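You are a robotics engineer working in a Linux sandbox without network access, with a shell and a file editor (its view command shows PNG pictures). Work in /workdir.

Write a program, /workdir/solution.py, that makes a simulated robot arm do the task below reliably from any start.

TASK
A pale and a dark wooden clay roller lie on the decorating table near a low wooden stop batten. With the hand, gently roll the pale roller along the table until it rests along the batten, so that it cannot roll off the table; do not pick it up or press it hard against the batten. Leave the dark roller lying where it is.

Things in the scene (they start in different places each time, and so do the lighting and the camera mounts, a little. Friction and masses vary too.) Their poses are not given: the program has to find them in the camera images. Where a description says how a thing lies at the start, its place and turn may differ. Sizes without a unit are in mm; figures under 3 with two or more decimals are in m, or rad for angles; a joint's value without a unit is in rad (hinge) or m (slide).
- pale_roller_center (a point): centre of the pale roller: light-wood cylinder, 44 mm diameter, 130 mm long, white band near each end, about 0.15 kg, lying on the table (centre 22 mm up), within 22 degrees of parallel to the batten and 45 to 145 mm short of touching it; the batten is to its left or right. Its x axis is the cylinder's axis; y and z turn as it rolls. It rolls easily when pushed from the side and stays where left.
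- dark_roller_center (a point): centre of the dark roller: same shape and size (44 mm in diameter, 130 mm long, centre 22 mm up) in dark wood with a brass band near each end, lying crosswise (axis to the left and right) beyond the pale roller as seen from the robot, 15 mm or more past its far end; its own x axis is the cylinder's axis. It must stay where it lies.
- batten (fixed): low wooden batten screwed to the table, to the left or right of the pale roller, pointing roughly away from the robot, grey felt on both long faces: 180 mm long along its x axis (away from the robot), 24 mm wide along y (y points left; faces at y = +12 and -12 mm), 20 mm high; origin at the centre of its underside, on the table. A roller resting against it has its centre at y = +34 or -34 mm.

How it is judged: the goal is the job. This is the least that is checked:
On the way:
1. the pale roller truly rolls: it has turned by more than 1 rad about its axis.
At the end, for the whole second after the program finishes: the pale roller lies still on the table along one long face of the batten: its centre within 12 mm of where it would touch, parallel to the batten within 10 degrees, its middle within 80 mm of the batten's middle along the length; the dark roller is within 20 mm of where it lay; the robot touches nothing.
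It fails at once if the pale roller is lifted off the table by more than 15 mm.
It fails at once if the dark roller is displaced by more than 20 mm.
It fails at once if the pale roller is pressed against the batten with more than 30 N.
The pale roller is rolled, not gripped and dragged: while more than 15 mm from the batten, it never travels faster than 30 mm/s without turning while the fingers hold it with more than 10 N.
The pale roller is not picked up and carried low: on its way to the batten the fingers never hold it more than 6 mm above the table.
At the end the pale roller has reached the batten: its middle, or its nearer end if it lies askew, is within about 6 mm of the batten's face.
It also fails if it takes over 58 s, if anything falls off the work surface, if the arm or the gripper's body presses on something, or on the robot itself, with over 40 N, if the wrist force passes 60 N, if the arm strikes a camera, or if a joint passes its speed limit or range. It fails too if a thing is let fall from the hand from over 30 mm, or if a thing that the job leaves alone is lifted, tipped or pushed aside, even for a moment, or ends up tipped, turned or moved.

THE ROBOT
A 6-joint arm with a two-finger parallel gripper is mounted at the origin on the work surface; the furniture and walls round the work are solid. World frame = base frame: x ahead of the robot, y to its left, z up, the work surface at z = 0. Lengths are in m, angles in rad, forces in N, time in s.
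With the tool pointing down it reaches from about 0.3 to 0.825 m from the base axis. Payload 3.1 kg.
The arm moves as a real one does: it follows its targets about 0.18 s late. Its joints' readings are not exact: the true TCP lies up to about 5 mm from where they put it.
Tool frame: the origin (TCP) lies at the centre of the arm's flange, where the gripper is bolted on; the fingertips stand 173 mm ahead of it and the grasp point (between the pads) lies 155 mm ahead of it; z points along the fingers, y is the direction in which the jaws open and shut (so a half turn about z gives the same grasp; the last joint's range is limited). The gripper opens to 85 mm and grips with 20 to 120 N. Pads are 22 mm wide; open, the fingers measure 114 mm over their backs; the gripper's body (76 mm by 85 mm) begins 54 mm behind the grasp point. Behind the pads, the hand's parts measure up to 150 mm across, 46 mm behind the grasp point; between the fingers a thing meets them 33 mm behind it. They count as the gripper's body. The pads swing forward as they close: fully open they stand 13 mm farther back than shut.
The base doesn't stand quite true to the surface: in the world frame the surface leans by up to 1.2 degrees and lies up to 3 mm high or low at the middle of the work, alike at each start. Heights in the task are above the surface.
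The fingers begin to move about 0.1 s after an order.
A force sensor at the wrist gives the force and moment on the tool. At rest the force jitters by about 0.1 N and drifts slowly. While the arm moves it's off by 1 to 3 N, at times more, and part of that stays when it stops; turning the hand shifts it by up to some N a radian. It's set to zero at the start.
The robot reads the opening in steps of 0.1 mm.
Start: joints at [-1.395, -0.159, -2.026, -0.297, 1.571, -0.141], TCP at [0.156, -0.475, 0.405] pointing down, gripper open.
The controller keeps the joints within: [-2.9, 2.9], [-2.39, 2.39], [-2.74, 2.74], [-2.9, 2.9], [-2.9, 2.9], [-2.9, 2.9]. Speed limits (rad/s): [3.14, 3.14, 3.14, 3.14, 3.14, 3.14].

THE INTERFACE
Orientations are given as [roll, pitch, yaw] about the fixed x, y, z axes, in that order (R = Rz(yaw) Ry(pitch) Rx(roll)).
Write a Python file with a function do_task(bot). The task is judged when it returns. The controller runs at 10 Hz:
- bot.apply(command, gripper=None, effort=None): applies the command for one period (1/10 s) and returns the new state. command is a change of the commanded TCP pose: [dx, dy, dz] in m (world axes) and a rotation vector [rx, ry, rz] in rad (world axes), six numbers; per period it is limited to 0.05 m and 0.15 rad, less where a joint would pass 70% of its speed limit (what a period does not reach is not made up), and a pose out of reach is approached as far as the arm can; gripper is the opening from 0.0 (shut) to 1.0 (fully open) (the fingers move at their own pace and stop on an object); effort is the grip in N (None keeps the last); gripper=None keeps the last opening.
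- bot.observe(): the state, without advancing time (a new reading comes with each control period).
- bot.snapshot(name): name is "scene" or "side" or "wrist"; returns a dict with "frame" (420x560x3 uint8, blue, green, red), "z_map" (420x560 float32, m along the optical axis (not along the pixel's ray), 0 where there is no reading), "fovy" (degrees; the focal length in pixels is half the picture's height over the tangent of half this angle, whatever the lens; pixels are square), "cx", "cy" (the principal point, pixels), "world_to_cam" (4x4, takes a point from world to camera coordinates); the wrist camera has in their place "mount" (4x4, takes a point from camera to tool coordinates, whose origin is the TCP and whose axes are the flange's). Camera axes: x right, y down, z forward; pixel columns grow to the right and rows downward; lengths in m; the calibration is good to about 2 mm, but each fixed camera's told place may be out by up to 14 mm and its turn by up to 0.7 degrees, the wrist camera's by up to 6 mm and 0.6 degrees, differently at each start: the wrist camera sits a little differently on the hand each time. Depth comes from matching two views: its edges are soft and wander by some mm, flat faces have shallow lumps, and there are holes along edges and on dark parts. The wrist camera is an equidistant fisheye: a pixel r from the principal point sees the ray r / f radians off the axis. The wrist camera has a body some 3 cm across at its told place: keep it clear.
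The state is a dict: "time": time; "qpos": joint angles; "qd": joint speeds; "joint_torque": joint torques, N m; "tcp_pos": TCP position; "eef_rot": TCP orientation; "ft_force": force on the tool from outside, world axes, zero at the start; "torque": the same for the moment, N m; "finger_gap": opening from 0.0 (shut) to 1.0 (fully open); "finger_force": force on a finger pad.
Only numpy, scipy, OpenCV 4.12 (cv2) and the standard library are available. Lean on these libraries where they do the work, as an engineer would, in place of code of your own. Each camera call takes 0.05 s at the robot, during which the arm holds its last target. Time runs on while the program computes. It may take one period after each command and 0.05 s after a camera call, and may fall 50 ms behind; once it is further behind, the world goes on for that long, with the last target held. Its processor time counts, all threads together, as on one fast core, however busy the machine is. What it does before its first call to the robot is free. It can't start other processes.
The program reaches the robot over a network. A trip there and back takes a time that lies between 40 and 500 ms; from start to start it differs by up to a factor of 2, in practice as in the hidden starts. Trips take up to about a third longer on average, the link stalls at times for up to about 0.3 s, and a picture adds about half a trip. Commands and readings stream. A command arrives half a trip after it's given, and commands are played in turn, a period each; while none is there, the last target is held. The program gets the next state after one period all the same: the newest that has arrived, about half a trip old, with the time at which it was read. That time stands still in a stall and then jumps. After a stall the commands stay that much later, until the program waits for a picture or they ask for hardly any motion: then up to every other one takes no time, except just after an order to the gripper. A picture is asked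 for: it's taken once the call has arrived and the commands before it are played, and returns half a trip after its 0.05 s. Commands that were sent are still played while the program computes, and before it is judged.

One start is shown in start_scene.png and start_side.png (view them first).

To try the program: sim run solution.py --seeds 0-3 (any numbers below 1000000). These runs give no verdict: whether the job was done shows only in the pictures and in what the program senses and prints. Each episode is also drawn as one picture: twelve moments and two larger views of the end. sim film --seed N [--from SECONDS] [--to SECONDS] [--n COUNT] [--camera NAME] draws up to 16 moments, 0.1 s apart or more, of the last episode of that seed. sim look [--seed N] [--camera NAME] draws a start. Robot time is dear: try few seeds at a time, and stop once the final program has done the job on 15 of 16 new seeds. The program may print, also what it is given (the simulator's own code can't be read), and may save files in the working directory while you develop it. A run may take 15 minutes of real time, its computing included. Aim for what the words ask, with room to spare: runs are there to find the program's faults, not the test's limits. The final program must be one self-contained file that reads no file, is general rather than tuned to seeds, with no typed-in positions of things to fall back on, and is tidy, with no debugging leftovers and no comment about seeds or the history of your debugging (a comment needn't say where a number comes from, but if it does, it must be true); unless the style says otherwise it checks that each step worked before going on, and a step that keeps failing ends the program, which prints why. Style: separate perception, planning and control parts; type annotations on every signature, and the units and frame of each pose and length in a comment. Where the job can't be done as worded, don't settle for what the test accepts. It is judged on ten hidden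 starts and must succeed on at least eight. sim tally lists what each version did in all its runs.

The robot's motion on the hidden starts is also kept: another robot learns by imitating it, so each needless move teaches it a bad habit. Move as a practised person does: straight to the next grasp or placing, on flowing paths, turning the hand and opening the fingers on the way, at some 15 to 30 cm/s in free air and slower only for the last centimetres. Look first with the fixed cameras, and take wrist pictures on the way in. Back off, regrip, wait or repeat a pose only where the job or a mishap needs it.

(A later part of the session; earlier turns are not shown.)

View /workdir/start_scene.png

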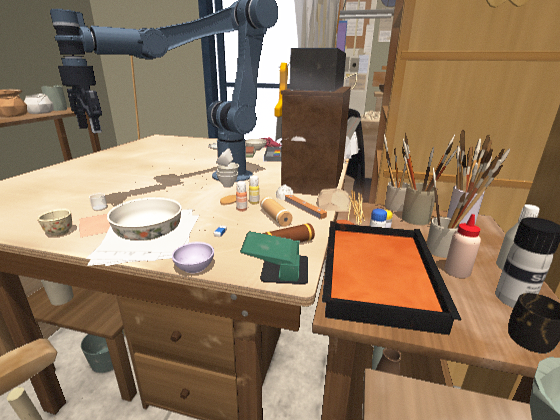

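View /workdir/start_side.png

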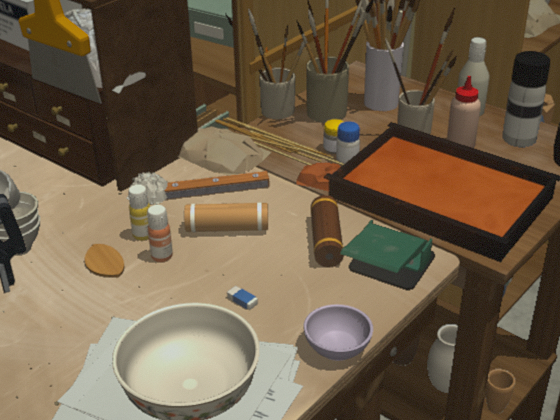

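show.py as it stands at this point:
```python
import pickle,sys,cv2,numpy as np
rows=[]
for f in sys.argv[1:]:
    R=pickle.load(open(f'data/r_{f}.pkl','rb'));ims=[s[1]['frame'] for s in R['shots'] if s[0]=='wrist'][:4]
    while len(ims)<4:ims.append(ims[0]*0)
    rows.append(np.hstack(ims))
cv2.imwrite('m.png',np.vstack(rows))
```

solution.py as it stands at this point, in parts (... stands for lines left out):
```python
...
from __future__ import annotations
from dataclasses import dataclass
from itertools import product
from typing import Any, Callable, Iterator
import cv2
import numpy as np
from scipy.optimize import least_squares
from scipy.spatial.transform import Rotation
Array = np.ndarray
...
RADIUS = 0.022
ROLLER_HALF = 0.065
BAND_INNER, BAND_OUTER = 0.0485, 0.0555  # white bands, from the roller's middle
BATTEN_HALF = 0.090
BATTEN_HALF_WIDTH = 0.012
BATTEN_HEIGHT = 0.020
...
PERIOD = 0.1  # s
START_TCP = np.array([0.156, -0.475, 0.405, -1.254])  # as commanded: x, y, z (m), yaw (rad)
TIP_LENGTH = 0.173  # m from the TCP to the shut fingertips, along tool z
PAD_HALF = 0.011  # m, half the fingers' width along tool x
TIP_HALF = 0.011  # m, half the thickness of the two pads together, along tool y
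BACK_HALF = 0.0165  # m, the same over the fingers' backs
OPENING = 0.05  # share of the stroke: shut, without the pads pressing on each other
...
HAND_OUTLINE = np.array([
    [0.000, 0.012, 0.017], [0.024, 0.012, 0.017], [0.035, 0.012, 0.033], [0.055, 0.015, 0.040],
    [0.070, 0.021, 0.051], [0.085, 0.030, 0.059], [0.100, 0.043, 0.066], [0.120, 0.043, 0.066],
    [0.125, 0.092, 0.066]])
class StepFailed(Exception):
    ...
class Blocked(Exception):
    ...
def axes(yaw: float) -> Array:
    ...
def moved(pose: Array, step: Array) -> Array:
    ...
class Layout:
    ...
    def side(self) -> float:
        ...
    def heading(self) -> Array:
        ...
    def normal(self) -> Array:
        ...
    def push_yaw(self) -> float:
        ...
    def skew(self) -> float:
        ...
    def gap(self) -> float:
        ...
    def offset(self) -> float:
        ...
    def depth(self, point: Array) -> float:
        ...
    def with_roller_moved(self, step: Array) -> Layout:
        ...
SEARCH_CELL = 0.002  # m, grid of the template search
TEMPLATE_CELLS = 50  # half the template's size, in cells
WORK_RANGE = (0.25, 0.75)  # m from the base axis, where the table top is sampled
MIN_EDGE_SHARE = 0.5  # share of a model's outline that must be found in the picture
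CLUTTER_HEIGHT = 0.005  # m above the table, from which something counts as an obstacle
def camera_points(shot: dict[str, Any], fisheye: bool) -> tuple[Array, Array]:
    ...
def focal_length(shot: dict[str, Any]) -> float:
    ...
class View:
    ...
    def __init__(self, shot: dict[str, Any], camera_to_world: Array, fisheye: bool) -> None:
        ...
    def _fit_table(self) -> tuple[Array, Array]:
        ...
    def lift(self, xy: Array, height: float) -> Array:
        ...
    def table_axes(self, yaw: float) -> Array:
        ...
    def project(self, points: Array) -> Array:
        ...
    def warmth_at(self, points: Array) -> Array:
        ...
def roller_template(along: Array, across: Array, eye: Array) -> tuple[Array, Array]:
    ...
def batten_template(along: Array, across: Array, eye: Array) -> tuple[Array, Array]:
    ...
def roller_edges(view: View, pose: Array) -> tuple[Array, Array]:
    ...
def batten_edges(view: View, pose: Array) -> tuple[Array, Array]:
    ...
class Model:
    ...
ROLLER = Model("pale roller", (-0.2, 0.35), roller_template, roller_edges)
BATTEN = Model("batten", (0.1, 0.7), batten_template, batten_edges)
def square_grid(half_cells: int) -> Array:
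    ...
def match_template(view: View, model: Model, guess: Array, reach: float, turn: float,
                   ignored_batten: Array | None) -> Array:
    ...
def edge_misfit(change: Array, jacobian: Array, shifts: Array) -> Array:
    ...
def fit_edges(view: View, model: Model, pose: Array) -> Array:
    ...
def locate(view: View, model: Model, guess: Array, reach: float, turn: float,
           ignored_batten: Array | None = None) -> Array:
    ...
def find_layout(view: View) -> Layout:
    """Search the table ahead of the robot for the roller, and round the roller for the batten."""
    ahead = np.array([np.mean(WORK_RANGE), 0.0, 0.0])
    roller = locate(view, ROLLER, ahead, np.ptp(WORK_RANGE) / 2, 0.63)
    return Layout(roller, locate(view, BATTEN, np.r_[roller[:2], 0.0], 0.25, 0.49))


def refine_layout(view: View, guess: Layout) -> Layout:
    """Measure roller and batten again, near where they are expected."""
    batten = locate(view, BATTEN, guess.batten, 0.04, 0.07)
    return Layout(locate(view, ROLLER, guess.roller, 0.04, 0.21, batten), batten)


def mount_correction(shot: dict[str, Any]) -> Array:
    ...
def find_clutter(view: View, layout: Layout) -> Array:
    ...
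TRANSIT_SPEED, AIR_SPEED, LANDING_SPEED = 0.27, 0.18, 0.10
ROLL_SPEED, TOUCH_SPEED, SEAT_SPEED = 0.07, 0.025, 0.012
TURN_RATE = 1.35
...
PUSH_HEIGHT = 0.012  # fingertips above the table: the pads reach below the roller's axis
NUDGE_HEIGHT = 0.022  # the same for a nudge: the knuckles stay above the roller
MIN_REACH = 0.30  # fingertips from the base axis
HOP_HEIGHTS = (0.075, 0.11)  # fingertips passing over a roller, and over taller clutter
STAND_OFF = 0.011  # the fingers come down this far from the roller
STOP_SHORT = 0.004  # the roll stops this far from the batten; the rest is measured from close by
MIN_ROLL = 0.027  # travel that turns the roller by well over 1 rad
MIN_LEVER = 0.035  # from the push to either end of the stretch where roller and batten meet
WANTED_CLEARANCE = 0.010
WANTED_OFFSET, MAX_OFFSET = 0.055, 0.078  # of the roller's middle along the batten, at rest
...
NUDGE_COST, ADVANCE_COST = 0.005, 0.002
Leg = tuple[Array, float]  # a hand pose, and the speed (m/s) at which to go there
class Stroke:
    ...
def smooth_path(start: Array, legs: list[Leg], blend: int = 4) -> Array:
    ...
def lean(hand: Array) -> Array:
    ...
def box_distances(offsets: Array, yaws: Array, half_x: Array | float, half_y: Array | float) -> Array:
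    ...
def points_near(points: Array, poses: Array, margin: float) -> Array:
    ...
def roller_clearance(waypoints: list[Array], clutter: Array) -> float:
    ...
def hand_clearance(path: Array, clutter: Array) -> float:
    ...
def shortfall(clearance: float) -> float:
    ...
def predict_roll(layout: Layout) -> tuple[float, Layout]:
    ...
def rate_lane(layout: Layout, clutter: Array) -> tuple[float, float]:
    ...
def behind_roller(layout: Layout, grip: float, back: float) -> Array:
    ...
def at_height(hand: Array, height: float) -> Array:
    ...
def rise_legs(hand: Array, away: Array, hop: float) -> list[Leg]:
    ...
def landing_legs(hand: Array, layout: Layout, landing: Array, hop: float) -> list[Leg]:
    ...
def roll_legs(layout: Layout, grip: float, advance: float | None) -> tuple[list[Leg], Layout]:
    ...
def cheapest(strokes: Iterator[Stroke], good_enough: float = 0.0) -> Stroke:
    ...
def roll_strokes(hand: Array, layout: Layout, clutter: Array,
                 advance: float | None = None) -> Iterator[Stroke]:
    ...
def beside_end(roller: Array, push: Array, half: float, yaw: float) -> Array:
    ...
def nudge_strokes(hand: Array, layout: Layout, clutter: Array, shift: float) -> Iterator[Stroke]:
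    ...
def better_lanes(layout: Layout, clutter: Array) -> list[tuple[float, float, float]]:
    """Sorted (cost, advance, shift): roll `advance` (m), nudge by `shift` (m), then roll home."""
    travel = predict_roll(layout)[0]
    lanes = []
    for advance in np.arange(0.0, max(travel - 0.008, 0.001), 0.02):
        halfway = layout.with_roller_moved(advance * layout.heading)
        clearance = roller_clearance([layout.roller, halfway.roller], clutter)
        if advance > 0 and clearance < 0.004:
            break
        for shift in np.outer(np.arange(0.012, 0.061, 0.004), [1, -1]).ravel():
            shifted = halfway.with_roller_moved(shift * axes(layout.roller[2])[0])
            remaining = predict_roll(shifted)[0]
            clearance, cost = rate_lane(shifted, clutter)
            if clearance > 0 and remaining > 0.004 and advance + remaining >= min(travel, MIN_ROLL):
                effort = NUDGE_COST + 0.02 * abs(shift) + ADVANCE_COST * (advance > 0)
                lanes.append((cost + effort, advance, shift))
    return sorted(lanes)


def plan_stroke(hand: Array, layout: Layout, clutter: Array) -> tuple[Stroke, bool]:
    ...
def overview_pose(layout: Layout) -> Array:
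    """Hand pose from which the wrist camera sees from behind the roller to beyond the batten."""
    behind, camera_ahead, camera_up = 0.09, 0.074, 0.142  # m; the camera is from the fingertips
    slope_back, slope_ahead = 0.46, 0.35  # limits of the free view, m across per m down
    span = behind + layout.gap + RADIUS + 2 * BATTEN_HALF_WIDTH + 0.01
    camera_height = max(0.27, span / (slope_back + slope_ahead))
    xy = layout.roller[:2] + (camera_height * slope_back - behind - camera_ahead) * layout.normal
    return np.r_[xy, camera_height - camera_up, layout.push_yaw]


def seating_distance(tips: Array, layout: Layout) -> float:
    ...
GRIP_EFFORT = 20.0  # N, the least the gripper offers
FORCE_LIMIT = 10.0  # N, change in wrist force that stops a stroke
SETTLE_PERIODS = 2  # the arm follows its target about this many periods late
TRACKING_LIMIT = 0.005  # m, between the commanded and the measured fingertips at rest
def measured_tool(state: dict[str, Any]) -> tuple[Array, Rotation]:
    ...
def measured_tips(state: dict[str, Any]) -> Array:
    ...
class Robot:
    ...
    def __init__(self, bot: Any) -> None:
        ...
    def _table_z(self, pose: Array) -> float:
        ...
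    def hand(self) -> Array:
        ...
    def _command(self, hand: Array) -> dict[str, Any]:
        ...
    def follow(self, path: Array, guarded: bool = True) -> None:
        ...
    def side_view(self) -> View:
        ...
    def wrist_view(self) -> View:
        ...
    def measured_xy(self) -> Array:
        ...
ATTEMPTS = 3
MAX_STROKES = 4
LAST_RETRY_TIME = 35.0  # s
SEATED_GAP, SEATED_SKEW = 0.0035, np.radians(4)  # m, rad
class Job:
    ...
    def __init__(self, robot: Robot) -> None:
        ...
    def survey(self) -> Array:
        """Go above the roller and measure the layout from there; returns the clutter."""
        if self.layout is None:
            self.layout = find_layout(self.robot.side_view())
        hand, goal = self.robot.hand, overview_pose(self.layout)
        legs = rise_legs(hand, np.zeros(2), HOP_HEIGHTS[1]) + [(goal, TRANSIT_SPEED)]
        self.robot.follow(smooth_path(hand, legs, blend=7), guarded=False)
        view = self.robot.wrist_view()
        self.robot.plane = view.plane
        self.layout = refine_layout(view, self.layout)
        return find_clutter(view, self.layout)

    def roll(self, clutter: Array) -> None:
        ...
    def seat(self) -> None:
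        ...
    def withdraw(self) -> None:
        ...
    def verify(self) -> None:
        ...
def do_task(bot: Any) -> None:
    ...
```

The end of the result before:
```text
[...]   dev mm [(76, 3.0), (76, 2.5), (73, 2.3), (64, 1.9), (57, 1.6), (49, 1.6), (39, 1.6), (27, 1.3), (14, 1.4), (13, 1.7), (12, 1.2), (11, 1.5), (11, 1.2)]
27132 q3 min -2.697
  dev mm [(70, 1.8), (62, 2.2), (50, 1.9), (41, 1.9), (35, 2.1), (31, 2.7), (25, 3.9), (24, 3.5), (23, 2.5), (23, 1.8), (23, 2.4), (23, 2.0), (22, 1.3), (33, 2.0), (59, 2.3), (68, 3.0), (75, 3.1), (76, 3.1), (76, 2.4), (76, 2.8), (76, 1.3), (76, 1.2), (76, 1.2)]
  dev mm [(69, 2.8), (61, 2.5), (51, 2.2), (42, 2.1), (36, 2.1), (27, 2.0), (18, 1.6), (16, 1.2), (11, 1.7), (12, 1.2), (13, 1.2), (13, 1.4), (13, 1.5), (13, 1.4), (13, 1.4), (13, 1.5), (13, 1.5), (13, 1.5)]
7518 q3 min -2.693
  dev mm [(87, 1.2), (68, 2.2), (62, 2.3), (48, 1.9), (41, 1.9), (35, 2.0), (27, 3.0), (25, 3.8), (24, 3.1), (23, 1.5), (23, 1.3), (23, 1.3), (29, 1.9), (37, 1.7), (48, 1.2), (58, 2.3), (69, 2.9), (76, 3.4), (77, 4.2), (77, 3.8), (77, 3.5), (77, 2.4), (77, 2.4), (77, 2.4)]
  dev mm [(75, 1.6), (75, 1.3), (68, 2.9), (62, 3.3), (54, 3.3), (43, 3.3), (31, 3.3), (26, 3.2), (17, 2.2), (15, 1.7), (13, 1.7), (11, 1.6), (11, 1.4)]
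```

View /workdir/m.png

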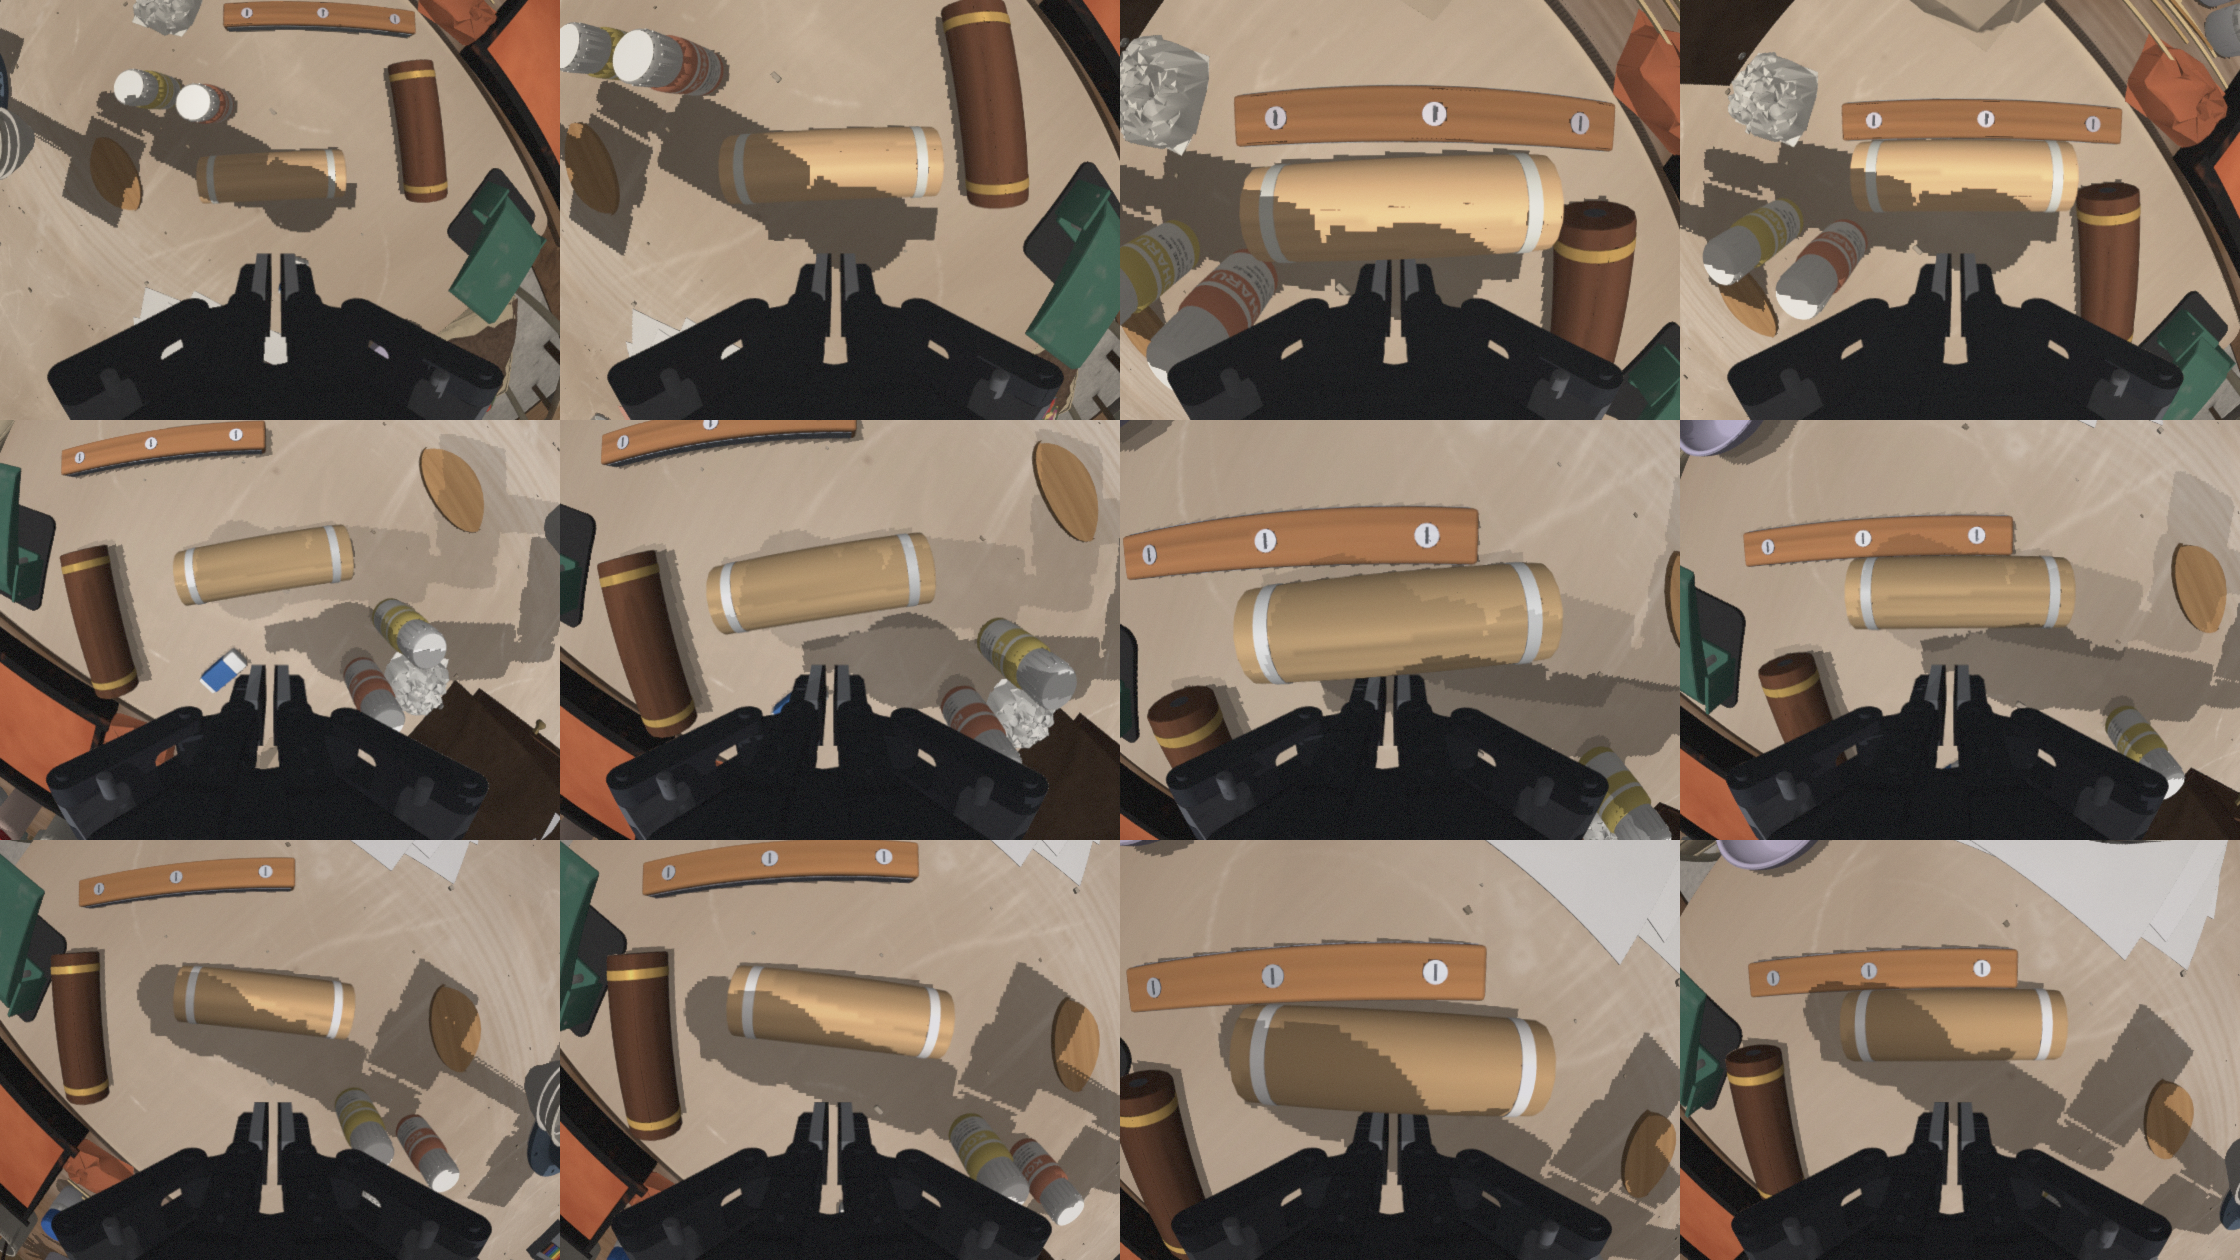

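```bash
cd /workdir; python3 - <<'E'
s=open('solution.py').read()
def rep(a,b):
    global s
    assert s.count(a)==1,a
    s=s.replace(a,b)
rep("2 * BATTEN_HALF_WIDTH + 0.01\n","2 * BATTEN_HALF_WIDTH + 0.025\n")
rep('''def refine_layout(view: View, guess: Layout) -> Layout:
    """Measure roller and batten again, near where they are expected."""''','''def refine_layout(view: View, guess: Layout, reach: float = 0.04, turn: float = 0.21) -> Layout:
    """Measure both again, with the roller within `reach` (m) and `turn` (rad) of the guess."""''')
rep("guess.roller, 0.04, 0.21, batten), batten)","guess.roller, reach, turn, batten), batten)")
rep('''        if self.layout is None:
            self.layout = find_layout(self.robot.side_view())
''','''        if self.layout is None:
            self.layout = find_layout(self.robot.side_view())
            reach, turn = 0.04, 0.14  # m, rad
        else:  # a failed attempt may have left the roller anywhere in its lane
            reach, turn = 0.04 + abs(self.layout.gap), 0.14 + abs(self.layout.skew)
''')
rep("self.layout = refine_layout(view, self.layout)\n","self.layout = refine_layout(view, self.layout, reach, turn)\n")
rep("            if clearance > 0 and remaining > 0.004 and advance + remaining >= min(travel, MIN_ROLL):","            if clearance > 0 and remaining > least_remaining:")
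rep('''            break
        for shift in''','''            break
        least_remaining = min(travel - advance - 0.001, max(0.004, MIN_ROLL - advance))
        for shift in''')
open('solution.py','w').write(s)
w=open('wrap.txt').read()
w=w.replace("    finally:\n","""    finally:
        t=START_TCP[:3].copy();C=np.cumsum([np.zeros(3)]+[c[:3] for c,_ in _rec['log']],0)+t
        print('residual at shots',[round(float(np.linalg.norm(C[k]-st['tcp_pos'])*1e3),1) for n,_,st,k in _rec['shots'][1:]],'t',bot.observe()['time'])
        _rec['end']=bot.snapshot('side')
""").replace("if a[0] is ROLLER:","if a[0] is ROLLER and 0:")
open('wrap.txt','w').write(w)
E
cat > diff.py <<'E'
import pickle,sys,cv2,numpy as np
rows=[]
for f in sys.argv[1:]:
    R=pickle.load(open(f'data/r_{f}.pkl','rb'));a=R['shots'][0][1]['frame'];b=R['end']['frame']
    w=lambda x:np.log(cv2.GaussianBlur(x.astype('f'),(0,0),.8)+6)
    d=w(a)-w(b);d=cv2.cvtColor(np.clip(128+400*(d[...,2]-d[...,0]),0,255).astype(np.uint8),cv2.COLOR_GRAY2BGR)
    rows.append(np.hstack([x[120:340,120:440] for x in (a,b,d)]))
if len(rows)%2:rows.append(rows[0]*0)
cv2.imwrite('m.png',np.vstack([np.hstack(rows[k:k+2]) for k in range(0,len(rows),2)]))
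E
cat solution.py wrap.txt > dev.py; sim run dev.py --seeds 3,0,12,19,24,33,37,40 | tee out.txt | grep -v drawn; F=$(grep -o 'r_[0-9]*\.' out.txt | cut -c3- | tr -d .); python3 diff.py $F
```

View /workdir/m.png

```text
seed 3: ran (18.7 s, 0.23 s of it while the program computed)
  peaks (forces smoothed over 0.04 s; joint_speed as a share of its limit): {'wrist_N': 3.81, 'joint_speed': 0.3}
  printed:
    The roller rests along the batten: gap 0.3 mm, skew 0.3 degrees, 13 mm from the batten's middle.
    residual at shots [0.7, 1.7, 0.4, 1.2] t 16.725
    0 find_layout gap 111.5 skew 2.1 off -49.0
    30 refine_layout gap 116.2 skew 2.5 off -46.4
    30 plan final False n 51 clear 10.0 cost 0.0 lane -21.5 pred off -6 travel 114
    83 plan final True n 34 clear 10.0 cost 0.0 lane 6.3 pred off -14 travel 112
    119 refine_layout gap 6.1 skew 2.7 off -13.5
    119 seat 6.5 fingers 6.5 roller 6.2 grip -2
    138 refine_layout gap 0.3 skew 0.3 off -12.6
    data/r_70251.pkl
seed 0: ran (12.95 s, 0.14 s of it while the program computed)
  peaks (forces smoothed over 0.04 s; joint_speed as a share of its limit): {'wrist_N': 3.94, 'joint_speed': 0.28}
  printed:
    The roller rests along the batten: gap -0.3 mm, skew 0.5 degrees, 47 mm from the batten's middle.
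    residual at shots [0.7, 0.4, 1.4] t 11.0583
    0 find_layout gap 80.9 skew 23.2 off 15.3
    29 refine_layout gap 74.8 skew 23.5 off 16.4
    29 plan final True n 40 clear 10.0 cost 1.5 lane 10.0 pred off 53 travel 55
    71 refine_layout gap 9.1 skew 9.0 off 49.4
    71 seat 6.1 fingers 6.1 roller 5.3 grip -24
    90 refine_layout gap -0.3 skew 0.5 off 47.0
    data/r_9733.pkl
seed 12: ran (19.53 s, 0.73 s of it while the program computed)
  peaks (forces smoothed over 0.04 s; joint_speed as a share of its limit): {'wrist_N': 2.89, 'joint_speed': 0.45}
  printed:
    The roller rests along the batten: gap -0.0 mm, skew -0.5 degrees, 15 mm from the batten's middle.
    residual at shots [0.7, 1.1, 0.3, 1.7] t 17.675
    0 find_layout gap 134.4 skew -9.7 off -16.4
    28 refine_layout gap 136.8 skew -9.7 off -16.6
    28 plan final False n 58 clear 8.6 cost 4.4 lane -11.0 pred off -36 travel 128
    88 plan final True n 40 clear 10.0 cost 1.8 lane 5.7 pred off -15 travel 126
    130 refine_layout gap 6.2 skew -6.1 off -13.8
    130 seat 6.3 fingers 6.3 roller 5.9 grip -2
    149 refine_layout gap -0.0 skew -0.5 off -14.9
    data/r_8685.pkl
seed 19: ran (12.27 s, 0.07 s of it while the program computed)
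  peaks (forces smoothed over 0.04 s; joint_speed as a share of its limit): {'wrist_N': 6.49, 'joint_speed': 0.26}
  printed:
    The roller rests along the batten: gap -0.1 mm, skew 0.0 degrees, 38 mm from the batten's middle.
    residual at shots [1.0, 0.3, 1.2] t 10.4083
    0 find_layout gap 77.4 skew 15.9 off 62.1
    28 refine_layout gap 80.7 skew 15.8 off 60.9
    28 plan final True n 38 clear 10.0 cost 1.0 lane 10.0 pred off 34 travel 69
    68 refine_layout gap 5.8 skew 6.3 off 36.9
    68 seat 4.4 fingers 4.4 roller 3.6 grip 19
    85 refine_layout gap -0.1 skew 0.0 off 38.3
    data/r_88081.pkl
seed 24: ran (17.02 s, 0.19 s of it while the program computed)
  peaks (forces smoothed over 0.04 s; joint_speed as a share of its limit): {'wrist_N': 1.87, 'joint_speed': 0.26}
  printed:
    The roller rests along the batten: gap 0.1 mm, skew 0.3 degrees, 55 mm from the batten's middle.
    residual at shots [0.8, 0.3, 0.4, 1.2] t 15.0917
    0 find_layout gap 63.4 skew 5.8 off 75.3
    29 refine_layout gap 67.9 skew 6.4 off 78.6
    29 plan final False n 40 clear 10.0 cost 0.0 lane 5.2 pred off 63 travel 66
    71 plan final True n 31 clear 10.0 cost 1.0 lane 10.0 pred off 51 travel 67
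    104 refine_layout gap 3.1 skew 5.3 off 55.0
    104 seat 6.2 fingers 6.2 roller 5.8 grip -29
    123 refine_layout gap 0.1 skew 0.3 off 55.3
    data/r_31794.pkl
seed 33: ran (15.06 s, 0.26 s of it while the program computed)
  peaks (forces smoothed over 0.04 s; joint_speed as a share of its limit): {'wrist_N': 2.4, 'joint_speed': 0.27}
  printed:
    The roller rests along the batten: gap 0.4 mm, skew -0.8 degrees, 65 mm from the batten's middle.
    residual at shots [0.7, 0.4, 1.1] t 12.875
    0 find_layout gap 167.9 skew -9.7 off 39.2
    28 refine_layout gap 169.6 skew -10.6 off 35.3
    28 plan final True n 56 clear 10.0 cost 0.5 lane 10.0 pred off 70 travel 161
    86 refine_layout gap 7.2 skew -7.0 off 66.6
    86 seat 6.0 fingers 6.0 roller 5.8 grip -12
    105 refine_layout gap 0.4 skew -0.8 off 64.6
    data/r_9826.pkl
seed 37: ran (11.89 s, 0.05 s of it while the program computed)
  peaks (forces smoothed over 0.04 s; joint_speed as a share of its limit): {'wrist_N': 2.67, 'joint_speed': 0.28}
  printed:
    The roller rests along the batten: gap -0.1 mm, skew -0.4 degrees, 6 mm from the batten's middle.
    residual at shots [0.8, 0.3, 1.3] t 9.9083
    0 find_layout gap 36.8 skew 4.8 off -2.0
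    30 refine_layout gap 43.2 skew 5.0 off -3.3
    30 plan final True n 28 clear 10.0 cost 0.0 lane 10.0 pred off -9 travel 38
    60 refine_layout gap 4.5 skew 3.9 off -6.5
    60 seat 4.7 fingers 4.7 roller 4.6 grip -1
    77 refine_layout gap -0.1 skew -0.4 off -6.1
    data/r_85580.pkl
seed 40: ran (12.53 s, 0.07 s of it while the program computed)
  peaks (forces smoothed over 0.04 s; joint_speed as a share of its limit): {'wrist_N': 3.83, 'joint_speed': 0.26}
  printed:
    The roller rests along the batten: gap -0.5 mm, skew -0.1 degrees, 5 mm from the batten's middle.
    residual at shots [0.7, 0.4, 1.0] t 10.6083
    0 find_layout gap 47.7 skew 23.8 off 28.1
    28 refine_layout gap 51.5 skew 22.7 off 28.6
    28 plan final True n 38 clear 10.0 cost 0.0 lane 10.0 pred off 3 travel 30
    68 refine_layout gap 5.3 skew 4.7 off 5.2
    68 seat 5.8 fingers 5.8 roller 5.5 grip -2
    86 refine_layout gap -0.5 skew -0.1 off 5.5
    data/r_36011.pkl
8 run
```

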